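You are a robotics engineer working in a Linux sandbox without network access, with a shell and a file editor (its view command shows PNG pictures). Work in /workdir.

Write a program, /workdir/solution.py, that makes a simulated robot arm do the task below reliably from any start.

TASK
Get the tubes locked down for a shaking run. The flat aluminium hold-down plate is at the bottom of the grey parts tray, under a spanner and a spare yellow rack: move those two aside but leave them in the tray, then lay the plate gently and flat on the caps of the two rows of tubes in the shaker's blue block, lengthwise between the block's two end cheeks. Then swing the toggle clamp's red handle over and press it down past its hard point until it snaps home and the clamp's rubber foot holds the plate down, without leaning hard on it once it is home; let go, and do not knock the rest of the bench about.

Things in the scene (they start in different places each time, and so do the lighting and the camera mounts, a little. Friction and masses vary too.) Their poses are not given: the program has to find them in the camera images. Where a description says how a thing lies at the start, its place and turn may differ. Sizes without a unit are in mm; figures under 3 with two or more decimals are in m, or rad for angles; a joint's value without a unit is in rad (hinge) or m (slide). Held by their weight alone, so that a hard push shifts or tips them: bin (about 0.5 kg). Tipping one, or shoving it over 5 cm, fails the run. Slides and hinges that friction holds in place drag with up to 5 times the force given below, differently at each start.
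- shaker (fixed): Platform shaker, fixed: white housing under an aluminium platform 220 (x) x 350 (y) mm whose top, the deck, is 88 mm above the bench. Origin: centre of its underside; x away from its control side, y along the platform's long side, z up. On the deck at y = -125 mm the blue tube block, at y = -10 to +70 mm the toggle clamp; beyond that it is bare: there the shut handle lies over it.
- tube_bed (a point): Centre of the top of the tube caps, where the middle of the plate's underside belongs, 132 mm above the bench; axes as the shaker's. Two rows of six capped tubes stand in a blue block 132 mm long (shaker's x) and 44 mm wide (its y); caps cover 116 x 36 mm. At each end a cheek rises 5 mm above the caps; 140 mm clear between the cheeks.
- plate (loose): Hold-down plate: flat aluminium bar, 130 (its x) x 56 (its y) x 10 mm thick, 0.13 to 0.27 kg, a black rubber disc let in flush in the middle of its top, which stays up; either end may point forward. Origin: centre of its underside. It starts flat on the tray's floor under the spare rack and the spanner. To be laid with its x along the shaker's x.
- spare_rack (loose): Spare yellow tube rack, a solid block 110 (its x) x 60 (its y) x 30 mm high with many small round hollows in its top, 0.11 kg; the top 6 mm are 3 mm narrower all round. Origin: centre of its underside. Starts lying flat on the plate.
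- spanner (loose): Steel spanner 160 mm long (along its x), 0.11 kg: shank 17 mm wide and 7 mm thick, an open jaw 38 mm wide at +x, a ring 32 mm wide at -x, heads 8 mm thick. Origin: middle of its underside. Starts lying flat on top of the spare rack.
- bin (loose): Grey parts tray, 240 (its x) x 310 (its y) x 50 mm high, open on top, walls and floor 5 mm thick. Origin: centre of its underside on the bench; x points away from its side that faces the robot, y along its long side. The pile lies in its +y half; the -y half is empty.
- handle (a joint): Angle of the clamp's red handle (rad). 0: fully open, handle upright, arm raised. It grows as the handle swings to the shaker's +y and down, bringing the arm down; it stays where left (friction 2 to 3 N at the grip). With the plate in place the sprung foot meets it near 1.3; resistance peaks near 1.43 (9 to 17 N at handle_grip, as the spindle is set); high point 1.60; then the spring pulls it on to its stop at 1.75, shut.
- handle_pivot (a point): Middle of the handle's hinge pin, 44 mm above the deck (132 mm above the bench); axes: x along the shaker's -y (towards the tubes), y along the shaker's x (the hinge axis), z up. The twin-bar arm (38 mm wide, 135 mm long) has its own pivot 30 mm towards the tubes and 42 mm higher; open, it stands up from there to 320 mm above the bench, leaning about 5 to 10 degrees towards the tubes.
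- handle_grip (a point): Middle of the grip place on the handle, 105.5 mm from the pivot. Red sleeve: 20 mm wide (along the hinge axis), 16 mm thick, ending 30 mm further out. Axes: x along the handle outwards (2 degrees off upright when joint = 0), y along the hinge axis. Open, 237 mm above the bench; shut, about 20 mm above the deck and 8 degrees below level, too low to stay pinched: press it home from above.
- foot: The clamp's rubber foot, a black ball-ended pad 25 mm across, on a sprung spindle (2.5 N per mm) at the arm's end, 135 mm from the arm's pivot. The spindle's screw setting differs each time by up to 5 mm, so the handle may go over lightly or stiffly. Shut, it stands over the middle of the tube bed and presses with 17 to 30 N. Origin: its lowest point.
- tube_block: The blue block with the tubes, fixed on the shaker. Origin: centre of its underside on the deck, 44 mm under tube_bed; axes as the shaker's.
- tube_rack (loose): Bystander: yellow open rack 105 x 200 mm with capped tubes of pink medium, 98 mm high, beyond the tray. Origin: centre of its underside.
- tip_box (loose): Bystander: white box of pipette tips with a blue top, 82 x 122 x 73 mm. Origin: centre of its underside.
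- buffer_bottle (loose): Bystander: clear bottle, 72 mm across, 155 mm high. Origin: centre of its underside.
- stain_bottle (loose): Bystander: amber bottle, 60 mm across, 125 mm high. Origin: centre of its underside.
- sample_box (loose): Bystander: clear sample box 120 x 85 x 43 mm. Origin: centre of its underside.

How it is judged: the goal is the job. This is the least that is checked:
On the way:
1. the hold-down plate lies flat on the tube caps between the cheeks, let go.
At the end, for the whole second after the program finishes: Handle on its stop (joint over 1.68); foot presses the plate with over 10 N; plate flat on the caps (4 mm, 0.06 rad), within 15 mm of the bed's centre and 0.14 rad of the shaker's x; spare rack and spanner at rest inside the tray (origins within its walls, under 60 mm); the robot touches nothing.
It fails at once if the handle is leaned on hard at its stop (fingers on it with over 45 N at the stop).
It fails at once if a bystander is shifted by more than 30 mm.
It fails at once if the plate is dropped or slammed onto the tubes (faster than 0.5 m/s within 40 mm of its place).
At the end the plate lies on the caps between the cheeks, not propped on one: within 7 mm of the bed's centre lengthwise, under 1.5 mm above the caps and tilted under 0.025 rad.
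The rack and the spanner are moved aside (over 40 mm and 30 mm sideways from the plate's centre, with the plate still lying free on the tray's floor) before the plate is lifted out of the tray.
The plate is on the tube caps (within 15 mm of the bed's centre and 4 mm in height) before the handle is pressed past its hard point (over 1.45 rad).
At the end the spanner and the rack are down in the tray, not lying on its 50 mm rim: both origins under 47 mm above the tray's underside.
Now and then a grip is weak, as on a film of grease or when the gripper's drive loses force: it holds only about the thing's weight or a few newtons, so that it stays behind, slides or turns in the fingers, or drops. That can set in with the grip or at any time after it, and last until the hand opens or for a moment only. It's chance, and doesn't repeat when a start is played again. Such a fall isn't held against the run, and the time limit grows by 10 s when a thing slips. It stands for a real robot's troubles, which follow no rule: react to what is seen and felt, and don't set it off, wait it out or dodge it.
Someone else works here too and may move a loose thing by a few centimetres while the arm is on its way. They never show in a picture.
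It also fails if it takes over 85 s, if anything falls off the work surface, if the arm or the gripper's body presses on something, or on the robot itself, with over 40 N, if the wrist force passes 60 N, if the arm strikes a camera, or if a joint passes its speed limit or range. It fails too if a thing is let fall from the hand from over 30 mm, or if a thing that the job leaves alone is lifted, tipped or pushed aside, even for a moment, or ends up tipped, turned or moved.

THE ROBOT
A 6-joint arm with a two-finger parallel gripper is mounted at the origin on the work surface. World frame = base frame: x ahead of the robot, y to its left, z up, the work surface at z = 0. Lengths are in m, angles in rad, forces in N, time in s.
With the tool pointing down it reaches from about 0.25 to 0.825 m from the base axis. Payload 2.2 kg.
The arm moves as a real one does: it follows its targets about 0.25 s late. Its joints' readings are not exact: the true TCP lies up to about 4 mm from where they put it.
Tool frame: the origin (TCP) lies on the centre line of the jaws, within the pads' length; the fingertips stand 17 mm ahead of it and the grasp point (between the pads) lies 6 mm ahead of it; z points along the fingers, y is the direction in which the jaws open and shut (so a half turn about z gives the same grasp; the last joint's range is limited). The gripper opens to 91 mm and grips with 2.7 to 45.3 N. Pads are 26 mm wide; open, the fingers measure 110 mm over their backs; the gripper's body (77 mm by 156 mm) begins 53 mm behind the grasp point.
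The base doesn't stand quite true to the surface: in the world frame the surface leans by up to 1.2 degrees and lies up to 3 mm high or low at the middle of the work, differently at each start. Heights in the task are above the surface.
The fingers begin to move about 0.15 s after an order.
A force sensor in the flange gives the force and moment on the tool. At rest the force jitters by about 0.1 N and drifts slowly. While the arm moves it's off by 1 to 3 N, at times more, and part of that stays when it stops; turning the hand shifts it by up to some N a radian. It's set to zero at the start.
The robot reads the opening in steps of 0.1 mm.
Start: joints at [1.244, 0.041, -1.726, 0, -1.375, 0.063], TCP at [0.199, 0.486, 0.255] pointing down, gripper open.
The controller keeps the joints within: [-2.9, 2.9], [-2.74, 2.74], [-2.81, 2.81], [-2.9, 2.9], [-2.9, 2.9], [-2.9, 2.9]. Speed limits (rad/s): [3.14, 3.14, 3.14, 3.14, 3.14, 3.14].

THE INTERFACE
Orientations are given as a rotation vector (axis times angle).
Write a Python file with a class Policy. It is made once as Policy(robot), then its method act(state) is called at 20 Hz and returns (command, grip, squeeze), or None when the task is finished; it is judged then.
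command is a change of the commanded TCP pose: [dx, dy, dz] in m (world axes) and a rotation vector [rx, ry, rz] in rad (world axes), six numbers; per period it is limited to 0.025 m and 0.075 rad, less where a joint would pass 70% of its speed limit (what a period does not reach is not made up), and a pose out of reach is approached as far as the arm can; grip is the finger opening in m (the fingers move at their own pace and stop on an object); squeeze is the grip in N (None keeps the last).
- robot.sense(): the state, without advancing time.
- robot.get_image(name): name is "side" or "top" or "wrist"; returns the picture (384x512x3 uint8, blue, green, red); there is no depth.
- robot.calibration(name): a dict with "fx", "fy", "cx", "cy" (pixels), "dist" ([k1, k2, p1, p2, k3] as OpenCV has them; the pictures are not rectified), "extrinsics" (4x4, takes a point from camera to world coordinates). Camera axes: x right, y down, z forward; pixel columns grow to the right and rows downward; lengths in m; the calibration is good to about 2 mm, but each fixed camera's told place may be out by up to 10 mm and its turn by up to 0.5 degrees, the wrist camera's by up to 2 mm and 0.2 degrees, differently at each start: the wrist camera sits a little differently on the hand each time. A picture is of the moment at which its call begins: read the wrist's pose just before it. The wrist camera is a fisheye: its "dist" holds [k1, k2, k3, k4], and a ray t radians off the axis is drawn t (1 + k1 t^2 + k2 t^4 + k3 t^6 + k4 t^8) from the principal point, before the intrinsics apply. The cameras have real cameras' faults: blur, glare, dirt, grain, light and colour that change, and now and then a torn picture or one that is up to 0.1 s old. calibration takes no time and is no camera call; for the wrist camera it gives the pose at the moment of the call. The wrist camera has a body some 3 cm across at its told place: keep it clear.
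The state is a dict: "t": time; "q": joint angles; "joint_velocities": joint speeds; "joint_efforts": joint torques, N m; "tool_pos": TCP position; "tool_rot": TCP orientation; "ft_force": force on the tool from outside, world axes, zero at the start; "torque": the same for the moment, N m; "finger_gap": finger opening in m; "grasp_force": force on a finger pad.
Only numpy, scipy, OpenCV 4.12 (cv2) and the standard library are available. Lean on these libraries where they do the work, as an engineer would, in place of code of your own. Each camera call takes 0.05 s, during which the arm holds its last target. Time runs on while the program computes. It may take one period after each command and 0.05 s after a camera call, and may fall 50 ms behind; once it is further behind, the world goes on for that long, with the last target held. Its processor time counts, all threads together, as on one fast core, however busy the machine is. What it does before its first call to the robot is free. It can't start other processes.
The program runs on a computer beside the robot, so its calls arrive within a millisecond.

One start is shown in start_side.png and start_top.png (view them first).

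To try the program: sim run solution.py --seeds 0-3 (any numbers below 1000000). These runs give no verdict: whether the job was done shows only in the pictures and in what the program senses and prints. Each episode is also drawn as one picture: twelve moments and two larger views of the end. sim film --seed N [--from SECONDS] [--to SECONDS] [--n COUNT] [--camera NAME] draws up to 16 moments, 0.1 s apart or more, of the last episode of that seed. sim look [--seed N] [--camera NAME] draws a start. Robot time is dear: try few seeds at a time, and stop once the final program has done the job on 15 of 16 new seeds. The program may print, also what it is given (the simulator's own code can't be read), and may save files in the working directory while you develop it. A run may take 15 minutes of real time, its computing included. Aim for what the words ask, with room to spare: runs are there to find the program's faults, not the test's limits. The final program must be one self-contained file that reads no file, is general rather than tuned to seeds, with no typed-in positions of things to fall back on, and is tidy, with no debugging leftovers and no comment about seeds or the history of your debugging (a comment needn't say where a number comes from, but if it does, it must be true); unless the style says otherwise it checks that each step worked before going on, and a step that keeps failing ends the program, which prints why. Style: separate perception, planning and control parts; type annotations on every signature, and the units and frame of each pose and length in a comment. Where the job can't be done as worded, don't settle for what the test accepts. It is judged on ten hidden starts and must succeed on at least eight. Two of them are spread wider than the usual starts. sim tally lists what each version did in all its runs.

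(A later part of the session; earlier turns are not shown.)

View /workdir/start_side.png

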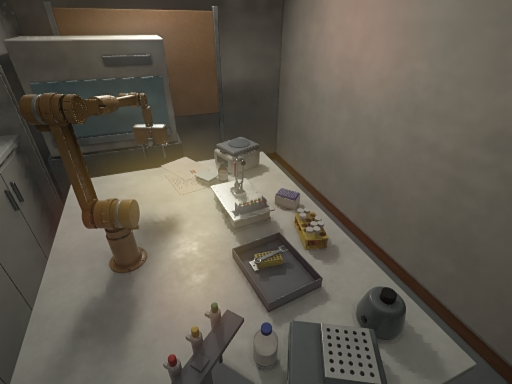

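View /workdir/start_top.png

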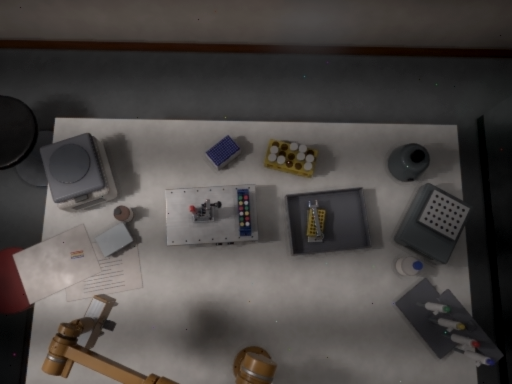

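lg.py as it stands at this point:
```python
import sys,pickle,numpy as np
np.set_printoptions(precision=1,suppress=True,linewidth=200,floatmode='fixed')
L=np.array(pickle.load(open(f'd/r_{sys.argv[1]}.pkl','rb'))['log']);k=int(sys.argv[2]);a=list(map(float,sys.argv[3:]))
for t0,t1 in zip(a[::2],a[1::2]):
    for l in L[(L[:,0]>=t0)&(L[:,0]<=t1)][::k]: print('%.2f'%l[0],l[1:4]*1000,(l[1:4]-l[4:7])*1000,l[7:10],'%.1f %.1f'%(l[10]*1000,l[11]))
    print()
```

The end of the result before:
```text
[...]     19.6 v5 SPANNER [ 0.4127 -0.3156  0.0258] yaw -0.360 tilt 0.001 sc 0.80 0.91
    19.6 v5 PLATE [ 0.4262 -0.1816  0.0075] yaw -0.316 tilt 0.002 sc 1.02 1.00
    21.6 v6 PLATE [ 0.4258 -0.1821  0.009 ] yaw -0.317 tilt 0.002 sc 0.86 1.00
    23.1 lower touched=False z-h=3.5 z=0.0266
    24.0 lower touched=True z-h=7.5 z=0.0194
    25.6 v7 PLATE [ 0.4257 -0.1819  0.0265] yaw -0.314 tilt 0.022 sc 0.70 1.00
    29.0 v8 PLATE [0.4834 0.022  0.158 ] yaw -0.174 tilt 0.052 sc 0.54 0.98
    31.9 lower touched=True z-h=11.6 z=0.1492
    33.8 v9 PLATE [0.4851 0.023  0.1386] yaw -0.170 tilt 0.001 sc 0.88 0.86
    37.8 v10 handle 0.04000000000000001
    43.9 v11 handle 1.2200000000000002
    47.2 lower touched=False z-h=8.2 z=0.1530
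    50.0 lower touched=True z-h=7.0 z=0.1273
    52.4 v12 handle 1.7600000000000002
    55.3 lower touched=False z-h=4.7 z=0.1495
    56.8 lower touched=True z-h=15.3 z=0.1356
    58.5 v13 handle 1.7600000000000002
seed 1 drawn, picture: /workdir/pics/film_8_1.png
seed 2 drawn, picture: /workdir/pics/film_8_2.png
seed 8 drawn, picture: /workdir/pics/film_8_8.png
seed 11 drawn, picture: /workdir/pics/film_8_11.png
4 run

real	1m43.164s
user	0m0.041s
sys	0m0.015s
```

```bash
cd /workdir; python3 lg.py 47362 2 48 52.6 58.5 59.6; python3 lg.py 17594 2 46.5 51;  python3 lg.py 57910 2 23.4 25.3 30.8 32 40 44; sim film --seed 11 --from 11 --to 29 --n 16 --camera wrist; python3 v.py 57910
```

View /workdir/m.png

```text
48.04 [496.6 335.5 157.0] [-2.2 11.7 10.2] [-13.0  34.9  15.6] 19.2 40.1
48.14 [496.6 335.6 154.8] [-2.2 11.8  8.0] [-12.7  36.0  15.5] 19.2 40.1
48.24 [496.5 335.7 153.6] [-2.2 11.8  6.9] [-12.8  35.9  15.1] 19.2 40.1
48.34 [496.5 335.6 153.1] [-2.2 11.8  6.4] [-13.0  35.6  14.9] 19.2 40.1
48.44 [496.5 335.6 152.9] [-2.2 11.8  6.1] [-12.8  35.6  15.0] 19.2 40.1
48.54 [496.5 335.6 152.8] [-2.2 11.8  6.5] [-13.1  36.2  15.0] 19.2 40.1
48.64 [496.5 335.7 152.8] [-2.2 11.8  7.5] [-13.0  35.6  14.7] 19.2 40.1
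48.74 [496.5 335.7 152.5] [-2.2 11.8  8.2] [-13.3  36.2  14.9] 19.2 40.1
48.84 [496.5 335.6 151.8] [-2.2 11.8  8.5] [-13.6  35.6  15.0] 19.2 40.1
48.94 [496.5 335.7 150.9] [-2.2 11.8  8.6] [-13.8  35.6  14.4] 19.3 40.1
49.04 [496.5 335.7 149.8] [-2.3 11.8  8.6] [-12.3  35.4  14.1] 19.3 40.1
49.14 [496.5 335.6 148.7] [-2.3 11.7  8.5] [-12.3  35.3  13.1] 19.3 40.1
49.24 [496.5 335.6 147.6] [-2.3 11.7  8.4] [-12.2  35.0  13.2] 19.3 40.1
49.34 [496.5 335.5 146.4] [-2.3 11.7  8.2] [-11.2  35.8  12.6] 19.3 40.0
49.44 [496.4 335.5 145.3] [-2.3 11.6  8.0] [-10.3  35.6  11.3] 19.3 40.0
49.54 [496.4 335.4 144.1] [-2.3 11.5  7.8] [-9.6 34.5 10.8] 19.3 40.0
49.64 [496.4 335.3 142.9] [-2.3 11.5  7.7] [-8.8 34.1 10.3] 19.3 40.0
49.74 [496.4 335.3 141.8] [-2.3 11.4  7.5] [-8.0 33.7 10.2] 19.3 40.0
49.84 [496.4 335.2 140.6] [-2.4 11.3  7.3] [-7.5 32.3  9.6] 19.3 40.0
49.94 [496.4 335.1 139.4] [-2.4 11.2  7.2] [-7.3 31.3  8.6] 19.3 40.0
50.04 [496.3 335.0 138.2] [-2.4 11.1  7.0] [-5.7 30.3  8.2] 19.3 40.0
50.14 [496.3 334.9 137.0] [-2.4 11.0  6.8] [-4.6 29.3  7.4] 19.3 40.0
50.24 [496.3 334.8 135.9] [-2.4 11.0  6.7] [-4.6 28.4  6.7] 19.3 40.0
50.34 [496.3 334.7 134.7] [-2.5 10.8  6.5] [-3.7 27.5  6.8] 19.2 40.0
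50.44 [496.3 334.5 133.6] [-2.4 10.7  6.3] [-3.1 27.1  6.6] 19.2 40.0
50.54 [496.3 334.4 132.4] [-2.5 10.5  6.2] [-3.1 27.1  6.1] 19.2 40.0
50.64 [496.3 334.3 131.3] [-2.4 10.4  6.1] [-2.0 25.8  5.7] 19.2 40.0
50.74 [496.3 334.1 130.1] [-2.5 10.2  5.9] [-1.7 26.0  4.8] 19.2 40.0
50.84 [496.3 333.9 129.0] [-2.4 10.1  5.8] [-1.2 25.3  4.8] 19.2 40.0
50.94 [496.3 333.7 127.8] [-2.4  9.9  5.6] [-1.7 24.2  3.5] 19.2 40.0
51.04 [496.3 333.5 126.7] [-2.4  9.7  4.5] [-2.0 24.5  3.4] 19.0 40.0
51.14 [496.3 333.5 126.6] [-2.4  9.7  4.4] [-3.0 24.0  7.8] 19.0 40.0
51.24 [496.4 333.5 126.6] [-2.4  9.7  4.4] [-4.2 23.0  8.8] 19.0 40.0
51.34 [496.4 333.5 126.6] [-2.4  9.7  4.4] [-4.2 23.2  8.6] 19.0 40.0
51.44 [496.4 333.5 126.6] [-2.4  9.7  4.4] [-5.5 22.3  9.2] 19.0 40.0
51.54 [496.4 333.5 126.6] [-2.4  9.7  4.4] [-5.3 22.6  9.5] 19.0 40.0
51.64 [496.4 333.5 126.6] [-2.4  9.7  3.8] [-5.4 22.5  9.4] 19.0 40.0
51.74 [496.4 333.5 126.6] [-2.4  9.7 -1.2] [-5.2 22.5  9.3] 19.0 40.0
51.84 [496.4 333.5 126.6] [ -2.4   9.7 -10.0] [-5.4 22.6  9.4] 19.0 40.0
51.94 [496.4 333.5 126.6] [ -2.4   9.7 -15.0] [-4.9 22.6  9.3] 19.0 40.0
52.04 [496.2 333.5 126.9] [ -2.5   9.6 -16.3] [ 4.6 29.5 -8.2] 19.0 40.0
52.14 [496.1 333.5 127.9] [-2.3  4.0 -7.6] [  9.7  36.3 -12.9] 19.0 39.9
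52.24 [496.1 333.9 131.1] [0.0 0.0 0.0] [  5.8  39.9 -11.7] 19.2 40.0
52.34 [496.1 334.1 131.6] [-0.0  0.2  0.5] [ 6.5 33.1 -9.5] 19.2 40.0
52.44 [496.2 334.2 131.5] [0.0 0.3 0.4] [ 4.3 25.8 -2.1] 19.2 40.0
52.54 [496.3 333.2 131.2] [ 0.2 -0.7  0.1] [4.6 9.5 0.3] 26.1 0.0

58.54 [499.1 324.0 136.6] [0.3 0.2 4.3] [2.1 8.8 3.5] 0.5 1.6
58.64 [499.1 324.0 135.7] [0.4 0.1 4.4] [2.6 7.9 2.9] 0.5 1.5
58.74 [499.1 323.9 134.3] [0.3 0.1 4.0] [3.8 7.3 3.1] 0.5 1.4
58.84 [499.1 323.9 133.1] [0.4 0.1 3.9] [3.7 7.4 2.8] 0.5 1.4
58.94 [499.1 323.9 132.6] [ 0.4  0.1 -2.4] [3.0 6.6 7.7] 0.5 3.7
59.04 [499.1 324.0 132.6] [ 0.4  0.1 -0.4] [1.9 5.9 9.9] 0.5 4.8
59.14 [499.1 324.0 132.6] [ 0.4  0.1 -3.0] [ 2.0  5.9 10.0] 0.5 4.8
59.24 [499.1 324.0 132.6] [  0.4   0.1 -10.5] [1.9 5.6 9.8] 0.5 4.8
59.34 [499.1 324.0 132.6] [  0.4   0.1 -17.9] [3.1 6.7 9.9] 0.5 4.7
59.44 [498.1 323.4 133.1] [ -0.6  -0.5 -19.9] [ 4.3  9.7 -0.6] 0.5 0.0
59.54 [495.8 321.6 136.7] [ -3.0  -2.2 -20.0] [ 2.5 10.0 -1.0] 0.5 0.0

46.53 [529.4 290.0 164.3] [ 2.2 11.5 18.6] [-9.9 26.9 18.5] 19.5 40.1
46.63 [529.4 290.3 160.9] [ 2.2 11.7 16.1] [-10.5  26.9  18.5] 19.5 40.1
46.73 [529.4 290.5 157.6] [ 2.2 11.9 12.7] [-10.3  27.9  18.7] 19.5 40.1
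46.83 [529.4 290.6 155.2] [ 2.2 12.0 10.3] [-9.4 28.0 18.1] 19.5 40.1
46.93 [529.4 290.6 153.9] [ 2.3 12.0  9.1] [-8.1 28.0 17.8] 19.5 40.1
47.03 [529.4 290.6 153.4] [ 2.2 12.0  8.5] [-8.5 28.2 17.7] 19.5 40.1
47.13 [529.4 290.6 153.2] [ 2.2 12.0  8.3] [-8.9 28.4 17.3] 19.5 40.1
47.23 [529.4 290.6 153.0] [ 2.2 12.0  8.7] [-8.8 28.3 17.2] 19.5 40.1
47.33 [529.4 290.6 153.0] [ 2.2 12.0  9.6] [-8.8 28.3 17.5] 19.5 40.1
47.43 [529.4 290.6 152.7] [ 2.2 12.0 10.4] [-8.9 28.3 17.6] 19.5 40.1
47.53 [529.4 290.6 152.0] [ 2.2 12.0 10.7] [-9.0 28.3 16.9] 19.6 40.1
47.63 [529.4 290.6 151.1] [ 2.3 12.0 10.8] [-8.9 28.8 16.4] 19.6 40.1
47.73 [529.4 290.6 150.0] [ 2.2 12.0 10.6] [-8.5 28.9 15.6] 19.6 40.0
47.83 [529.4 290.6 148.8] [ 2.2 12.0 10.5] [-8.1 28.7 15.4] 19.6 40.0
47.93 [529.4 290.5 147.7] [ 2.2 12.0 10.4] [-7.5 29.8 14.7] 19.6 40.0
48.03 [529.4 290.5 146.5] [ 2.2 11.9 10.2] [-6.8 28.3 13.8] 19.6 40.0
48.13 [529.3 290.4 145.3] [ 2.2 11.9  9.9] [-6.1 27.8 12.9] 19.6 40.0
48.23 [529.3 290.4 144.1] [ 2.1 11.8  9.8] [-5.7 27.1 12.1] 19.6 40.0
48.33 [529.3 290.3 142.9] [ 2.1 11.7  9.5] [-4.6 26.5 11.5] 19.6 40.0
48.43 [529.2 290.2 141.6] [ 2.1 11.6  9.3] [-3.8 25.7 10.7] 19.6 40.0
48.53 [529.2 290.1 140.4] [ 2.0 11.5  9.1] [-3.5 24.3 10.5] 19.6 40.0
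48.63 [529.2 290.0 139.2] [ 2.0 11.4  8.9] [-2.8 23.8  9.3] 19.6 40.0
48.73 [529.1 289.9 138.0] [ 2.0 11.3  8.7] [-2.0 22.5  8.8] 19.6 40.0
48.83 [529.1 289.8 136.8] [ 1.9 11.2  8.5] [-1.3 21.3  8.2] 19.6 40.0
48.93 [529.0 289.6 135.7] [ 1.9 11.1  8.3] [-0.1 20.5  7.5] 19.6 40.0
49.03 [529.0 289.5 134.5] [ 1.8 10.9  8.2] [-0.4 20.4  7.5] 19.6 40.0
49.13 [529.0 289.3 133.3] [ 1.8 10.8  8.0] [ 0.4 19.9  6.6] 19.6 40.0
49.23 [528.9 289.2 132.2] [ 1.8 10.6  7.8] [ 0.8 18.2  6.3] 19.6 40.0
49.33 [528.9 289.0 131.0] [ 1.7 10.4  7.7] [ 0.7 18.5  5.6] 19.6 40.0
49.43 [528.9 288.8 129.9] [ 1.7 10.2  7.5] [ 1.4 17.6  5.0] 19.6 40.0
49.53 [528.8 288.6 128.7] [ 1.7 10.1  7.4] [ 1.5 16.8  5.1] 19.6 40.0
49.63 [528.8 288.4 127.6] [1.6 9.8 7.3] [ 1.2 17.5  5.2] 19.6 40.0
49.73 [528.8 288.4 127.3] [1.6 9.8 7.0] [-0.5 17.3 10.5] 19.6 40.0
49.83 [528.8 288.4 127.3] [ 1.7  9.8 -2.4] [-2.4 16.0 13.6] 19.6 40.0
49.93 [528.8 288.4 127.2] [ 1.7  9.8 -0.4] [-2.7 16.0 14.3] 19.6 40.0
50.03 [528.8 288.4 127.2] [ 1.7  9.8 -2.9] [-2.6 16.0 14.3] 19.6 40.0
50.13 [528.8 288.4 127.3] [  1.7   9.8 -10.4] [-1.2 17.1 13.5] 19.6 40.0
50.23 [528.8 288.4 127.4] [  1.6   9.8 -17.7] [ 4.3 20.0  1.6] 19.6 40.0
50.33 [528.6 288.4 127.9] [  1.4   9.8 -19.8] [ 12.3  25.2 -13.3] 19.6 40.0
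50.43 [528.7 288.7 130.8] [-1.8 -1.1  5.2] [ 14.4  31.3 -17.6] 19.6 40.0
50.53 [528.8 289.0 132.9] [0.0 0.1 0.3] [ 12.1  28.5 -18.2] 19.6 40.0
50.63 [528.8 289.0 132.7] [0.1 0.1 0.1] [ 7.8 21.1 -6.0] 19.6 40.0
50.73 [528.4 287.8 132.2] [-0.3 -1.1 -0.4] [-2.0 -0.6 -2.1] 22.0 0.0
50.83 [528.5 287.9 132.3] [-0.2 -1.0 -0.3] [-2.3  1.1 -0.0] 31.7 0.0
50.93 [528.4 287.9 132.2] [-0.3 -1.0 -1.5] [-2.8  1.3 -0.4] 38.6 0.0

23.43 [ 555.5 -187.2   25.7] [0.2 0.3 3.7] [-5.4  0.5 -0.4] 76.0 0.0
23.53 [ 555.5 -187.2   24.8] [0.2 0.3 3.7] [-5.5  0.4 -0.6] 76.0 0.0
23.63 [ 555.5 -187.2   23.8] [0.2 0.3 3.8] [-6.7  0.5  2.3] 76.0 1.5
23.73 [ 555.6 -187.3   23.6] [ 0.3  0.3 -2.5] [-9.9  1.6 10.2] 76.0 5.4
23.83 [ 555.6 -187.3   23.5] [ 0.3  0.3 -0.5] [-10.2   1.3  11.5] 76.0 5.9
23.93 [ 555.6 -187.3   23.5] [ 0.3  0.3 -0.5] [-10.3   1.6  11.2] 76.0 6.0
24.03 [ 555.7 -187.2   23.6] [ 0.5  0.4 -0.5] [-6.2  3.4  9.2] 73.7 4.9
24.13 [ 555.8 -187.2   23.6] [ 0.5  0.3 -0.5] [-5.4  3.0  8.5] 64.1 4.6
24.23 [ 555.8 -187.3   23.6] [ 0.5  0.3 -0.5] [-5.5  1.8  8.3] 55.6 43.4
24.33 [ 555.8 -187.3   23.6] [ 0.5  0.3 -0.7] [-5.5  1.6  8.1] 55.6 43.5
24.43 [ 555.8 -187.3   23.6] [ 0.5  0.3 -2.8] [-5.5  1.5  8.0] 55.6 43.5
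24.53 [ 555.8 -187.3   23.6] [ 0.5  0.3 -7.0] [-5.7  1.5  8.2] 55.6 43.5
24.63 [ 555.7 -187.3   23.7] [  0.5   0.3 -12.1] [-4.5  1.1  2.4] 55.6 41.7
24.73 [ 554.6 -186.7   24.9] [ -0.7   0.8 -14.1] [-5.5  0.7 -2.9] 55.6 40.0
24.83 [ 554.0 -186.2   28.9] [ -1.3   1.3 -11.1] [-5.7  0.3 -3.2] 55.6 40.0
24.93 [ 553.7 -186.0   33.3] [-1.5  1.5 -6.8] [-5.0  0.5 -3.0] 55.6 40.0
25.03 [ 553.4 -186.3   36.2] [-1.8  1.3 -3.8] [-5.1  0.0 -2.8] 55.6 40.0
25.13 [ 553.2 -186.3   37.6] [-2.1  1.2 -2.5] [-5.1  0.8 -2.4] 55.6 40.0
25.23 [ 553.0 -186.3   38.1] [-2.3  1.2 -2.7] [-5.5  0.5 -2.2] 55.6 40.0

30.83 [554.1  63.4 154.8] [0.2 0.3 3.7] [-4.6 -0.3 -2.1] 55.6 40.0
30.93 [554.1  63.4 153.8] [0.2 0.3 3.7] [-4.3 -0.4 -2.5] 55.6 40.0
31.03 [554.1  63.4 152.8] [0.2 0.3 3.7] [-4.8 -0.6 -2.6] 55.6 40.0
31.13 [554.1  63.4 151.8] [0.2 0.3 3.7] [-4.9 -0.3 -2.5] 55.6 40.0
31.23 [554.1  63.4 150.8] [0.2 0.3 3.7] [-5.3 -0.2 -2.1] 55.6 40.0
31.33 [554.4  63.5 150.4] [0.5 0.4 4.3] [-6.2 -0.7  1.5] 55.6 40.0
31.43 [555.0  63.5 150.3] [ 1.1  0.4 -2.4] [-6.9 -1.1  6.1] 55.6 40.0
31.53 [555.2  63.6 150.3] [ 1.3  0.5 -0.4] [-6.9 -0.9  6.5] 55.6 40.0
31.63 [555.2  63.6 150.3] [ 1.3  0.5 -0.4] [-6.8 -0.8  6.7] 55.6 40.0
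31.73 [555.0  63.5 149.9] [ 1.1  0.4 -0.8] [-6.7 -1.1 -1.6] 58.0 0.0
31.83 [555.1  63.5 150.1] [ 1.2  0.4 -0.6] [-5.1 -0.1 -0.0] 67.6 0.0
31.93 [554.2  63.4 149.8] [ 0.3  0.3 -1.4] [-5.4 -0.1 -0.9] 74.9 0.0

40.03 [523.9 245.7 240.3] [ 3.4 -6.7  2.1] [-3.1  9.9 -3.3] 20.3 10.1
40.13 [523.9 245.8 240.3] [  4.5 -13.3   3.8] [-1.1  6.3 -2.8] 20.3 10.0
40.23 [523.8 246.1 240.2] [  5.7 -19.8   6.0] [0.6 1.0 1.8] 20.5 9.9
40.33 [523.3 248.8 239.5] [  6.4 -23.8   8.1] [2.0 1.3 8.4] 20.5 9.9
40.43 [522.3 254.2 238.1] [  6.6 -24.8   9.9] [2.5 2.1 9.5] 20.3 9.9
40.53 [521.2 260.7 236.1] [  6.5 -24.5  11.6] [ 1.5  3.3 10.4] 20.3 9.9
40.63 [519.9 267.4 233.6] [  6.3 -23.6  13.3] [ 0.4  2.9 12.3] 20.3 10.0
40.73 [518.7 274.3 230.7] [  6.1 -22.3  15.1] [-1.5  3.0  9.9] 20.3 9.9
40.83 [517.5 281.1 227.7] [  5.9 -20.7  17.1] [-4.3  2.8  9.3] 20.2 9.9
40.93 [516.4 287.8 224.3] [  5.6 -18.9  19.2] [-9.0  2.0 11.0] 20.2 10.0
41.03 [515.2 294.3 220.2] [  5.2 -16.8  20.9] [-8.2  5.2 12.5] 20.1 10.0
41.13 [514.1 300.9 215.5] [  4.8 -14.2  22.3] [-9.1  6.6 13.9] 19.9 9.5
41.23 [513.1 307.1 210.4] [  4.4 -11.6  23.6] [-10.5   8.6  13.7] 19.5 9.7
41.33 [512.1 313.0 205.0] [ 4.0 -8.7 24.6] [-11.2  11.1  16.3] 19.3 9.8
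41.43 [511.0 318.6 199.2] [ 3.2 -4.9 23.5] [-13.2  13.9  17.5] 19.3 9.9
41.53 [510.1 323.5 193.4] [ 2.4 -0.9 19.9] [-12.9  16.1  17.5] 19.3 10.0
41.63 [509.3 327.0 188.1] [ 1.7  2.5 15.0] [-12.8  16.5  14.7] 19.2 10.0
41.73 [508.9 329.2 184.3] [ 1.3  4.7 11.2] [-12.8  18.4  16.1] 19.2 10.0
41.83 [508.7 330.3 182.2] [1.0 5.8 9.0] [-12.4  17.6  15.0] 19.2 10.0
41.93 [508.5 330.9 181.2] [0.9 6.4 8.0] [-12.2  18.6  15.1] 19.2 10.0
42.03 [508.5 331.2 180.7] [0.9 6.7 7.6] [-12.0  18.8  14.9] 19.2 10.0
42.13 [508.5 331.3 180.5] [0.8 6.9 7.4] [-12.4  18.4  15.4] 19.2 10.0
42.23 [508.4 331.4 180.4] [0.8 6.9 7.3] [-12.3  18.2  15.4] 19.2 10.0
42.33 [508.4 331.4 180.4] [0.8 7.0 7.3] [-12.2  18.4  15.3] 19.2 10.0
42.43 [508.4 331.4 180.4] [0.8 7.0 7.3] [-12.3  18.3  15.3] 19.2 10.0
42.53 [508.4 331.4 180.4] [0.8 7.0 7.3] [-12.3  18.3  15.0] 19.2 10.0
42.63 [508.4 331.4 180.4] [0.8 7.0 7.2] [-12.4  18.2  15.2] 19.2 10.0
42.73 [508.4 331.4 180.4] [0.8 7.0 7.3] [-12.6  18.6  15.2] 19.2 10.0
42.83 [508.4 331.4 180.4] [0.8 7.0 7.2] [-12.6  18.4  15.2] 19.2 10.0
42.93 [508.4 331.4 180.4] [0.8 7.0 7.3] [-12.4  18.3  15.0] 19.2 10.0
43.03 [508.4 331.4 180.4] [0.8 7.0 7.3] [-12.5  18.4  15.2] 19.2 10.0
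43.13 [508.4 331.4 180.4] [0.8 7.0 7.2] [-12.4  18.2  15.1] 19.2 10.0
43.23 [508.4 331.4 180.4] [0.8 7.0 7.2] [-12.4  18.5  15.2] 19.2 10.0
43.33 [508.2 329.3 178.7] [0.6 4.8 5.5] [-7.4  5.9 -0.5] 21.5 0.0
43.43 [507.8 325.6 176.2] [0.2 1.2 3.0] [-6.8  5.6 -0.3] 31.2 0.0
43.53 [508.3 324.5 176.0] [0.7 0.1 1.9] [-6.6  6.0  0.0] 38.7 0.0
43.63 [508.4 324.2 175.8] [ 0.8 -0.2 -5.8] [-6.1  5.5 -0.1] 39.9 0.0
43.73 [508.4 324.2 175.3] [  0.8  -0.3 -13.7] [-6.1  5.6 -0.7] 40.0 0.0
43.83 [506.7 322.9 175.3] [ -0.9  -1.5 -15.6] [-5.5  6.2  0.1] 40.0 0.0
43.93 [505.2 321.8 176.8] [ -2.6  -1.8 -21.9] [-7.6  5.0 -0.1] 40.0 0.0

picture: /workdir/pics/part_0_11.png
```

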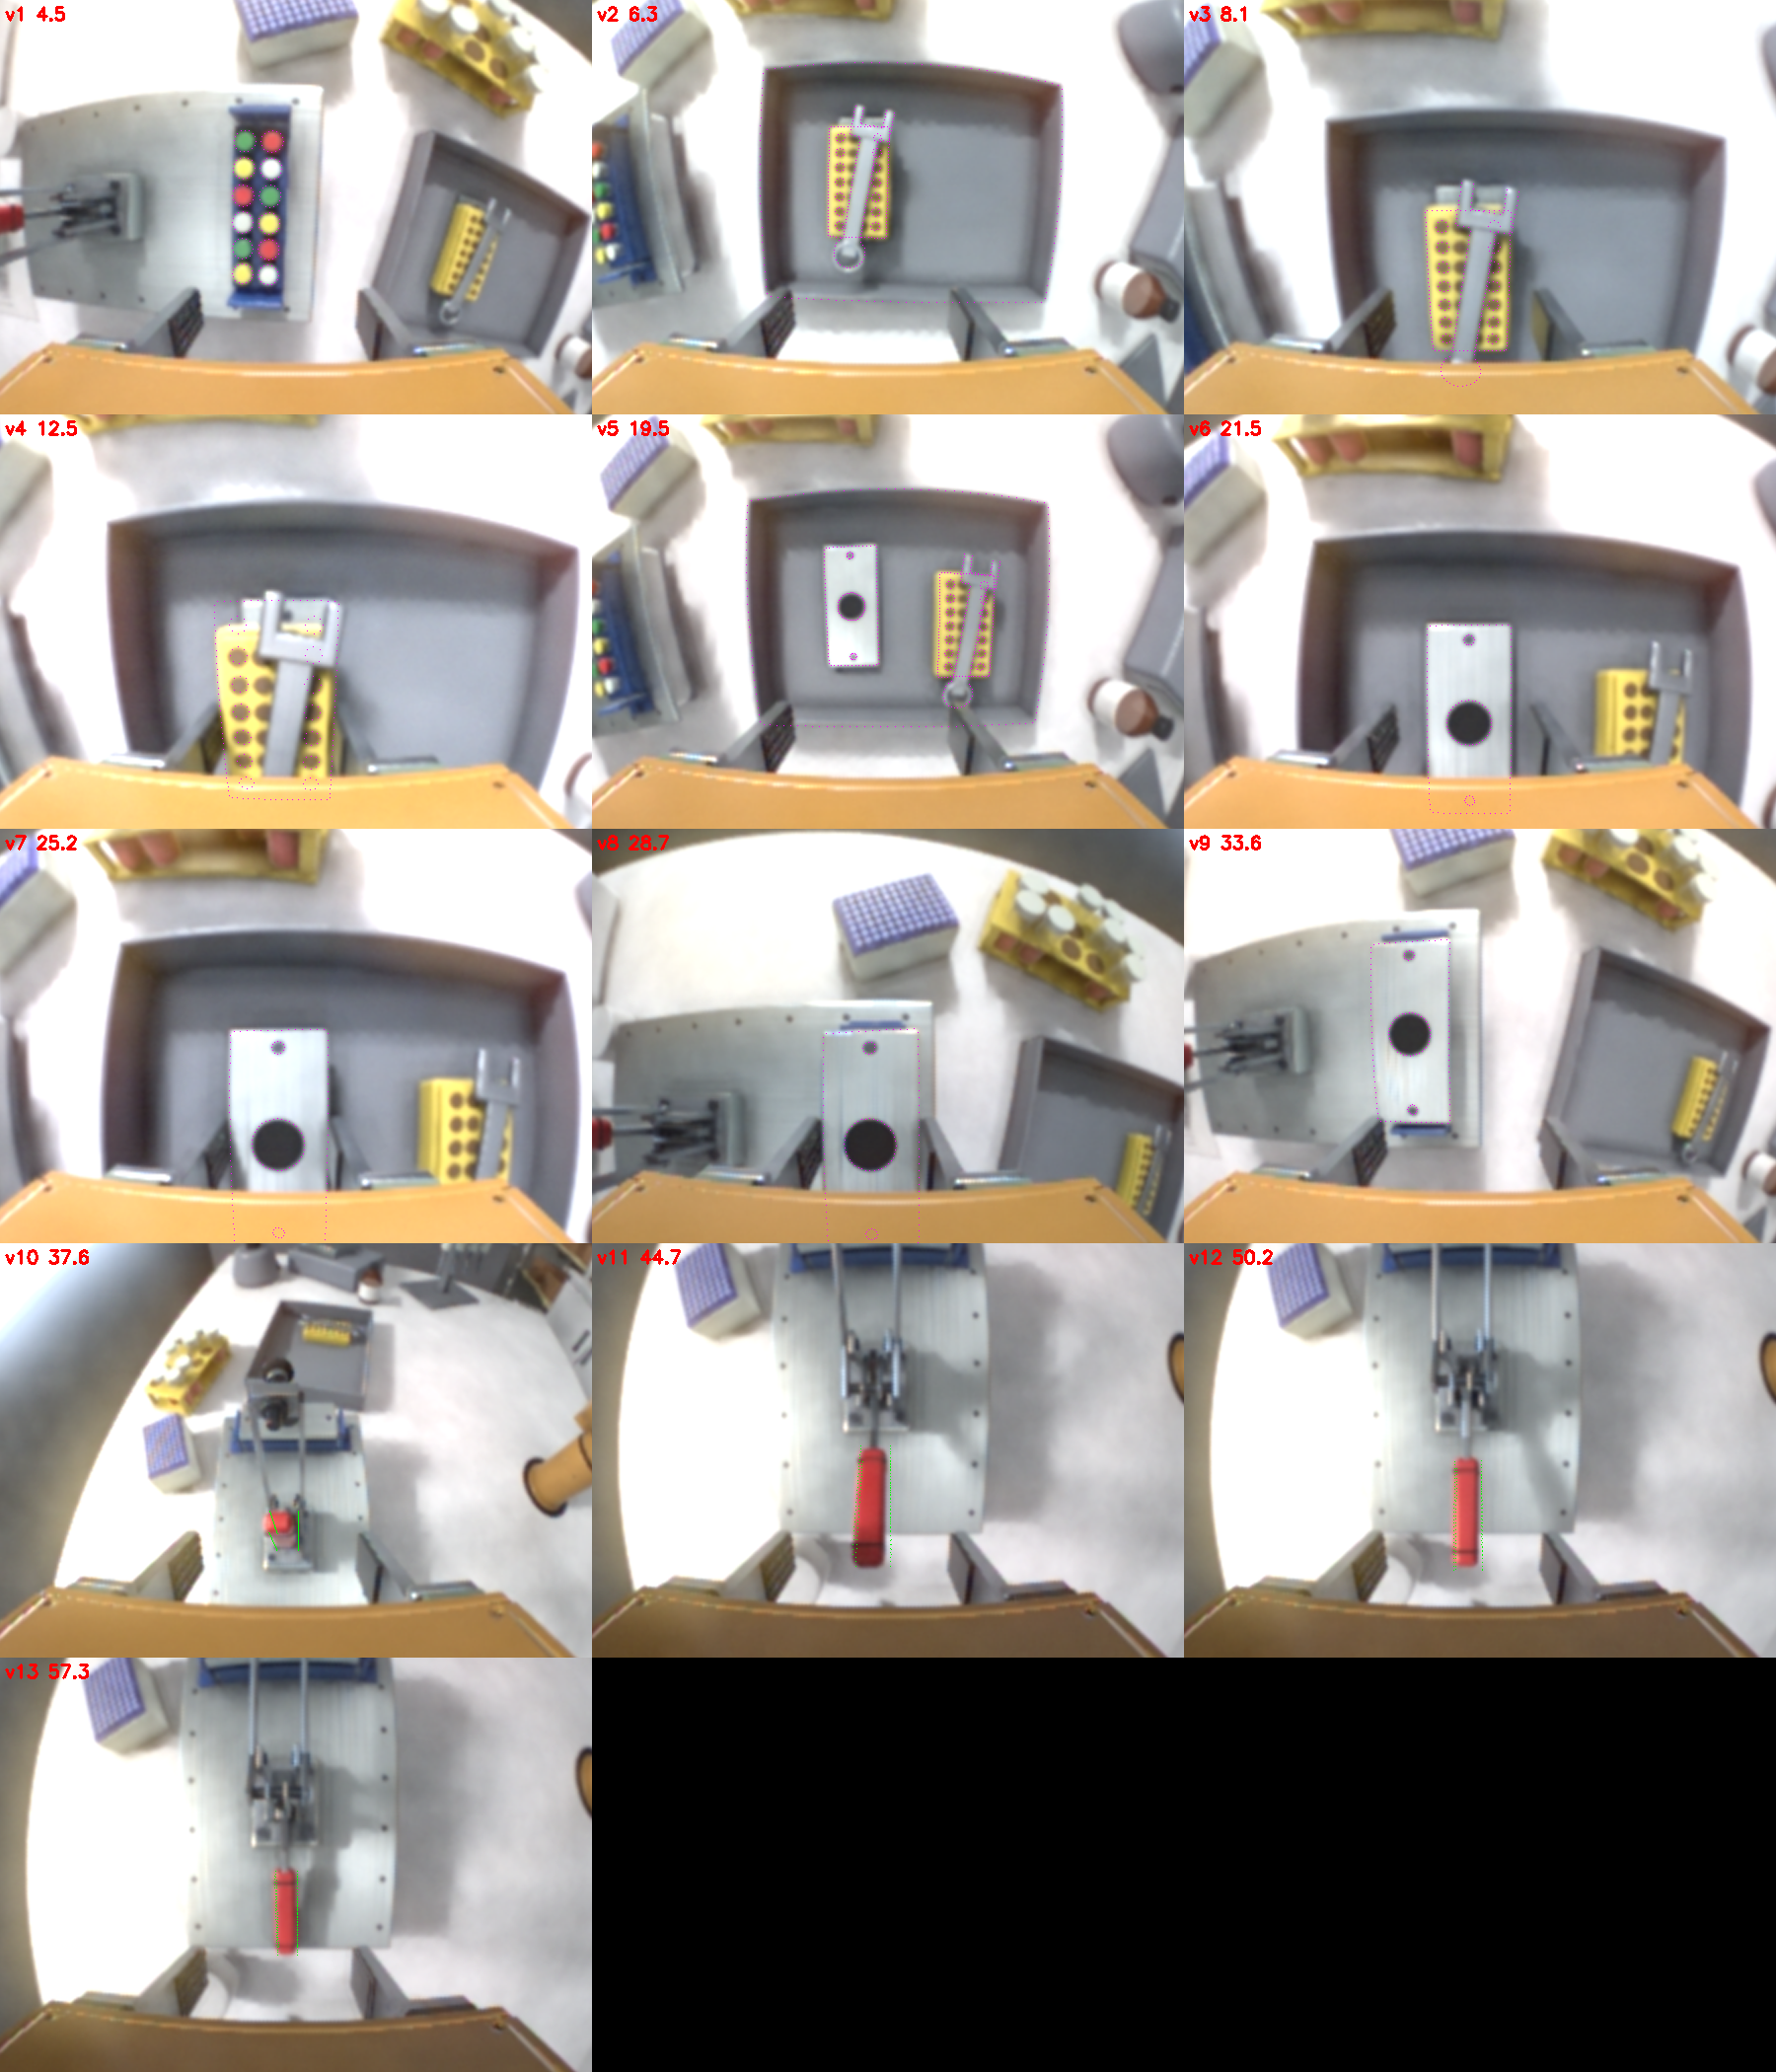

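View /workdir/pics/part_0_11.png

```bash
cd /workdir; python3 lg.py 57910 3 50.5 56; python3 lg.py 47362 2 40.5 44.3
```

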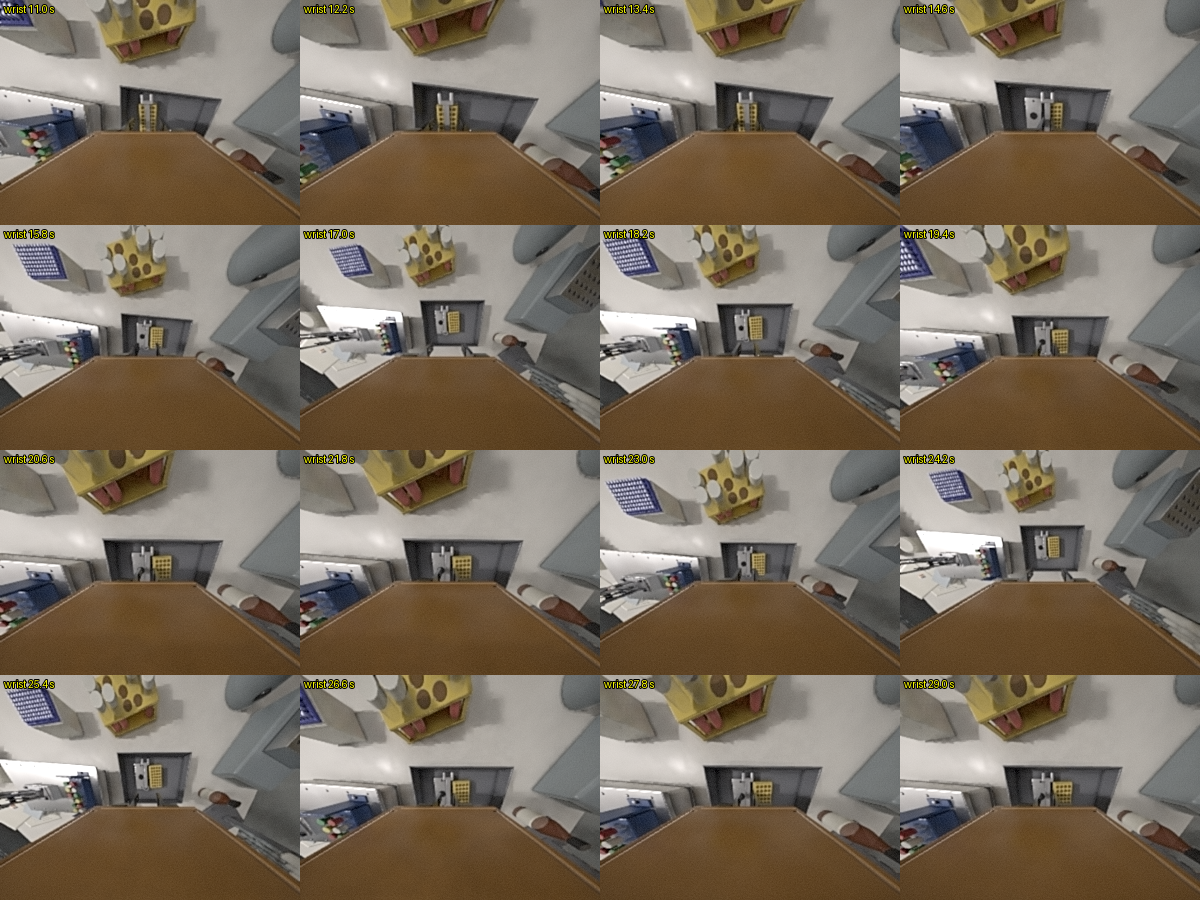

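```text
50.53 [508.4 321.1 230.5] [ 0.1  0.3 14.3] [-7.1  5.7  0.8] 88.5 0.0
50.68 [509.7 322.1 230.5] [ 1.5  1.3 19.6] [-6.7  6.2 -0.1] 73.5 0.0
50.83 [510.1 322.4 223.5] [ 1.9  1.6 12.6] [-6.6  6.0  0.6] 57.0 0.0
50.98 [508.9 321.5 215.8] [0.6 0.7 4.8] [-7.4  6.2  0.9] 40.3 0.0
51.13 [508.6 321.3 213.3] [0.4 0.5 2.3] [-6.5  6.2  0.2] 23.7 0.0
51.28 [508.5 321.3 212.4] [0.3 0.4 1.4] [-6.9  5.9 -0.0] 7.0 0.0
51.43 [508.5 321.2 212.0] [0.2 0.4 1.1] [-6.9  5.8  0.2] 0.5 0.0
51.58 [508.4 321.2 211.9] [0.2 0.3 4.4] [-6.8  6.0 -0.4] 0.5 0.0
51.73 [508.7 321.1 211.0] [0.4 0.2 8.8] [-6.9  6.1  0.1] 0.5 0.0
51.88 [508.6 321.0 207.2] [ 0.3  0.2 10.3] [-6.6  6.1  1.0] 0.5 0.0
52.03 [508.6 321.0 202.3] [ 0.3  0.1 10.6] [-7.1  5.5  0.5] 0.5 0.0
52.18 [508.6 321.0 197.2] [ 0.3  0.1 10.8] [-6.9  5.5  1.0] 0.5 0.0
52.33 [508.6 321.0 192.0] [ 0.3  0.2 10.8] [-6.5  5.1  0.1] 0.5 0.0
52.48 [508.6 321.0 186.8] [ 0.3  0.1 10.9] [-7.1  6.1 -0.0] 0.5 0.0
52.63 [508.8 321.4 183.1] [ 0.6  0.6 12.4] [-10.8   6.6   7.1] 0.5 2.5
52.78 [509.3 321.7 178.3] [ 1.0  0.9 12.8] [-9.6  8.5  6.5] 0.5 2.5
52.93 [509.5 322.0 173.5] [ 1.2  1.2 13.3] [-10.8  10.3   9.6] 0.5 3.8
53.08 [509.5 322.6 169.2] [ 1.2  1.8 14.3] [-13.9  12.4  11.7] 0.5 4.8
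53.23 [509.5 323.0 164.4] [ 1.3  2.2 14.7] [-13.2  13.1  12.2] 0.5 5.3
53.38 [509.6 323.3 159.2] [ 1.3  2.4 13.7] [-14.4  13.8  12.2] 0.5 5.3
53.53 [509.7 323.3 153.9] [1.4 2.5 8.4] [-12.4  14.0  10.7] 0.5 4.8
53.68 [509.7 323.3 150.6] [1.4 2.4 5.6] [-11.9  13.5   9.4] 0.5 4.3
53.83 [509.7 323.2 149.5] [1.4 2.4 6.0] [-11.8  13.1   9.1] 0.5 4.1
53.98 [509.7 323.2 148.3] [1.4 2.4 6.3] [-11.4  13.3   8.6] 0.5 3.9
54.13 [509.7 323.1 146.8] [1.4 2.3 6.3] [-10.5  11.9   7.7] 0.5 3.7
54.28 [509.6 323.1 145.3] [1.4 2.3 6.3] [-10.7  12.7   8.2] 0.5 4.0
54.43 [509.6 323.1 143.8] [1.4 2.2 6.3] [-9.8 11.3  7.8] 0.5 3.8
54.58 [509.6 323.0 142.1] [1.3 2.1 6.0] [-9.2 10.0  6.6] 0.5 3.4
54.73 [509.6 322.8 140.3] [1.3 2.0 5.8] [-7.2  9.1  5.5] 0.5 3.0
54.88 [509.5 322.7 138.6] [1.3 1.9 5.5] [-6.4  8.4  5.0] 0.5 2.7
55.03 [509.5 322.6 136.9] [1.2 1.7 5.4] [-4.8  7.6  4.8] 0.5 2.5
55.18 [509.4 322.2 134.8] [1.2 1.3 4.7] [-4.7  9.5  3.9] 0.5 2.2
55.33 [509.5 322.0 133.6] [1.2 1.2 5.1] [-4.8  9.5  9.3] 0.5 4.8
55.48 [509.5 322.1 133.5] [ 1.3  1.3 -2.4] [-7.6  7.9 14.3] 0.5 7.2
55.63 [509.5 322.1 133.4] [ 1.3  1.2 -3.0] [-7.8  7.9 14.6] 0.5 7.5
55.78 [509.5 322.0 133.4] [  1.2   1.2 -14.8] [-6.5  8.5 14.3] 0.5 7.2
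55.93 [507.4 320.6 134.1] [ -0.8  -0.3 -19.8] [-6.3  7.2 -0.2] 0.5 0.3

40.54 [505.3 259.5 252.6] [-1.3  8.2 12.6] [ 4.2  9.5 -3.4] 50.0 0.0
40.64 [505.5 256.0 246.8] [-1.1  4.8  6.7] [ 3.6  9.9 -2.5] 50.0 0.0
40.74 [506.1 253.6 243.6] [-0.5  2.4  3.6] [ 4.7 10.6 -3.9] 50.0 0.0
40.84 [506.4 252.6 242.0] [-0.2  1.3  2.0] [ 3.9 10.0 -3.0] 50.0 0.0
40.94 [506.6 252.2 241.4] [-0.0  0.9  1.4] [ 3.7 10.2 -2.8] 50.0 0.0
41.04 [506.7 252.0 241.1] [0.1 0.7 1.1] [ 3.7 10.2 -2.8] 50.0 0.0
41.14 [506.7 251.9 241.0] [0.1 0.6 1.0] [ 3.5 10.3 -2.7] 50.0 0.0
41.24 [506.7 251.8 240.9] [0.1 0.5 0.9] [ 3.4 10.5 -2.8] 43.2 0.0
41.34 [506.7 251.7 240.9] [0.1 0.5 0.9] [ 3.6 10.2 -3.1] 32.6 0.0
41.44 [506.8 251.7 240.9] [0.1 0.4 0.8] [ 3.6 10.3 -3.1] 21.5 0.0
41.54 [506.8 251.7 240.9] [0.2 0.4 0.9] [ 4.0 10.9 -3.1] 20.1 10.0
41.64 [506.8 251.7 240.9] [ 0.3 -0.8  1.0] [ 3.8 10.7 -2.9] 20.1 10.0
41.74 [506.8 251.7 240.9] [ 0.7 -4.3  1.8] [ 4.1 10.8 -3.2] 20.1 10.0
41.84 [506.9 251.7 240.9] [  1.4 -10.1   3.3] [ 1.7  8.9 -4.5] 20.1 10.0
41.94 [506.8 251.9 240.8] [  2.1 -16.8   5.5] [ 2.1  2.6 -1.2] 20.1 9.9
42.04 [506.6 254.5 240.3] [  2.6 -20.9   7.7] [3.1 4.9 4.0] 20.1 9.9
42.14 [506.0 259.5 239.0] [  2.7 -22.4   9.7] [2.7 5.6 8.2] 20.1 9.9
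42.24 [505.2 265.6 236.8] [  2.6 -22.4  11.3] [3.0 6.3 8.7] 20.1 10.0
42.34 [504.5 272.4 234.2] [  2.5 -21.5  12.9] [0.6 5.2 8.0] 20.1 10.0
42.44 [503.7 279.4 231.2] [  2.3 -20.1  14.5] [0.4 5.0 4.2] 20.1 10.0
42.54 [502.9 286.1 227.7] [  2.1 -18.7  16.0] [-2.2  5.8  5.8] 20.1 10.0
42.64 [502.2 292.6 223.6] [  1.9 -17.1  17.4] [-1.9  7.5  6.3] 20.1 10.0
42.74 [501.4 298.7 219.1] [  1.6 -15.4  18.6] [-2.7  8.0  7.3] 20.1 10.0
42.84 [500.7 304.6 214.1] [  1.4 -13.6  19.7] [-4.0  8.9  8.1] 20.1 10.0
42.94 [500.1 310.0 208.6] [  1.1 -11.8  20.6] [-3.0 10.2  5.7] 20.1 10.0
43.04 [499.4 314.9 202.7] [ 0.8 -9.9 21.1] [-3.0 11.3  6.4] 20.1 10.0
43.14 [498.9 319.3 196.4] [ 0.4 -7.3 19.4] [-4.3 11.8  7.0] 20.1 10.0
43.24 [498.4 323.0 190.1] [ 0.0 -4.4 15.4] [-3.1 12.9  5.7] 20.0 10.0
43.34 [498.0 325.7 184.7] [-0.3 -1.8 10.3] [-1.9 12.6  5.6] 20.0 10.0
43.44 [497.8 327.4 180.9] [-0.5 -0.1  6.5] [-1.9 11.8  4.9] 20.0 10.0
43.54 [497.7 328.3 178.7] [-0.7  0.8  4.4] [-3.1 12.5  4.9] 20.0 10.0
43.64 [497.6 328.7 177.7] [-0.7  1.2  3.3] [-3.0 12.3  5.8] 20.0 10.0
43.74 [497.6 328.9 177.2] [-0.7  1.4  2.9] [-2.7 12.3  5.7] 20.0 10.0
43.84 [497.6 329.0 177.0] [-0.7  1.5  2.7] [-2.6 12.3  5.9] 20.0 10.0
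43.94 [498.4 328.9 176.7] [0.1 1.4 2.3] [ 3.4  9.7 -0.3] 22.5 0.0
44.04 [499.1 328.0 176.3] [0.8 0.4 2.0] [ 3.7 10.3  0.4] 32.0 0.0
44.14 [499.3 327.5 176.2] [ 1.0 -0.0  0.9] [ 3.9 10.5  0.1] 38.9 0.0
44.24 [499.4 327.4 176.2] [ 1.0 -0.1 -6.5] [ 3.7 10.5 -0.0] 39.9 0.0
```

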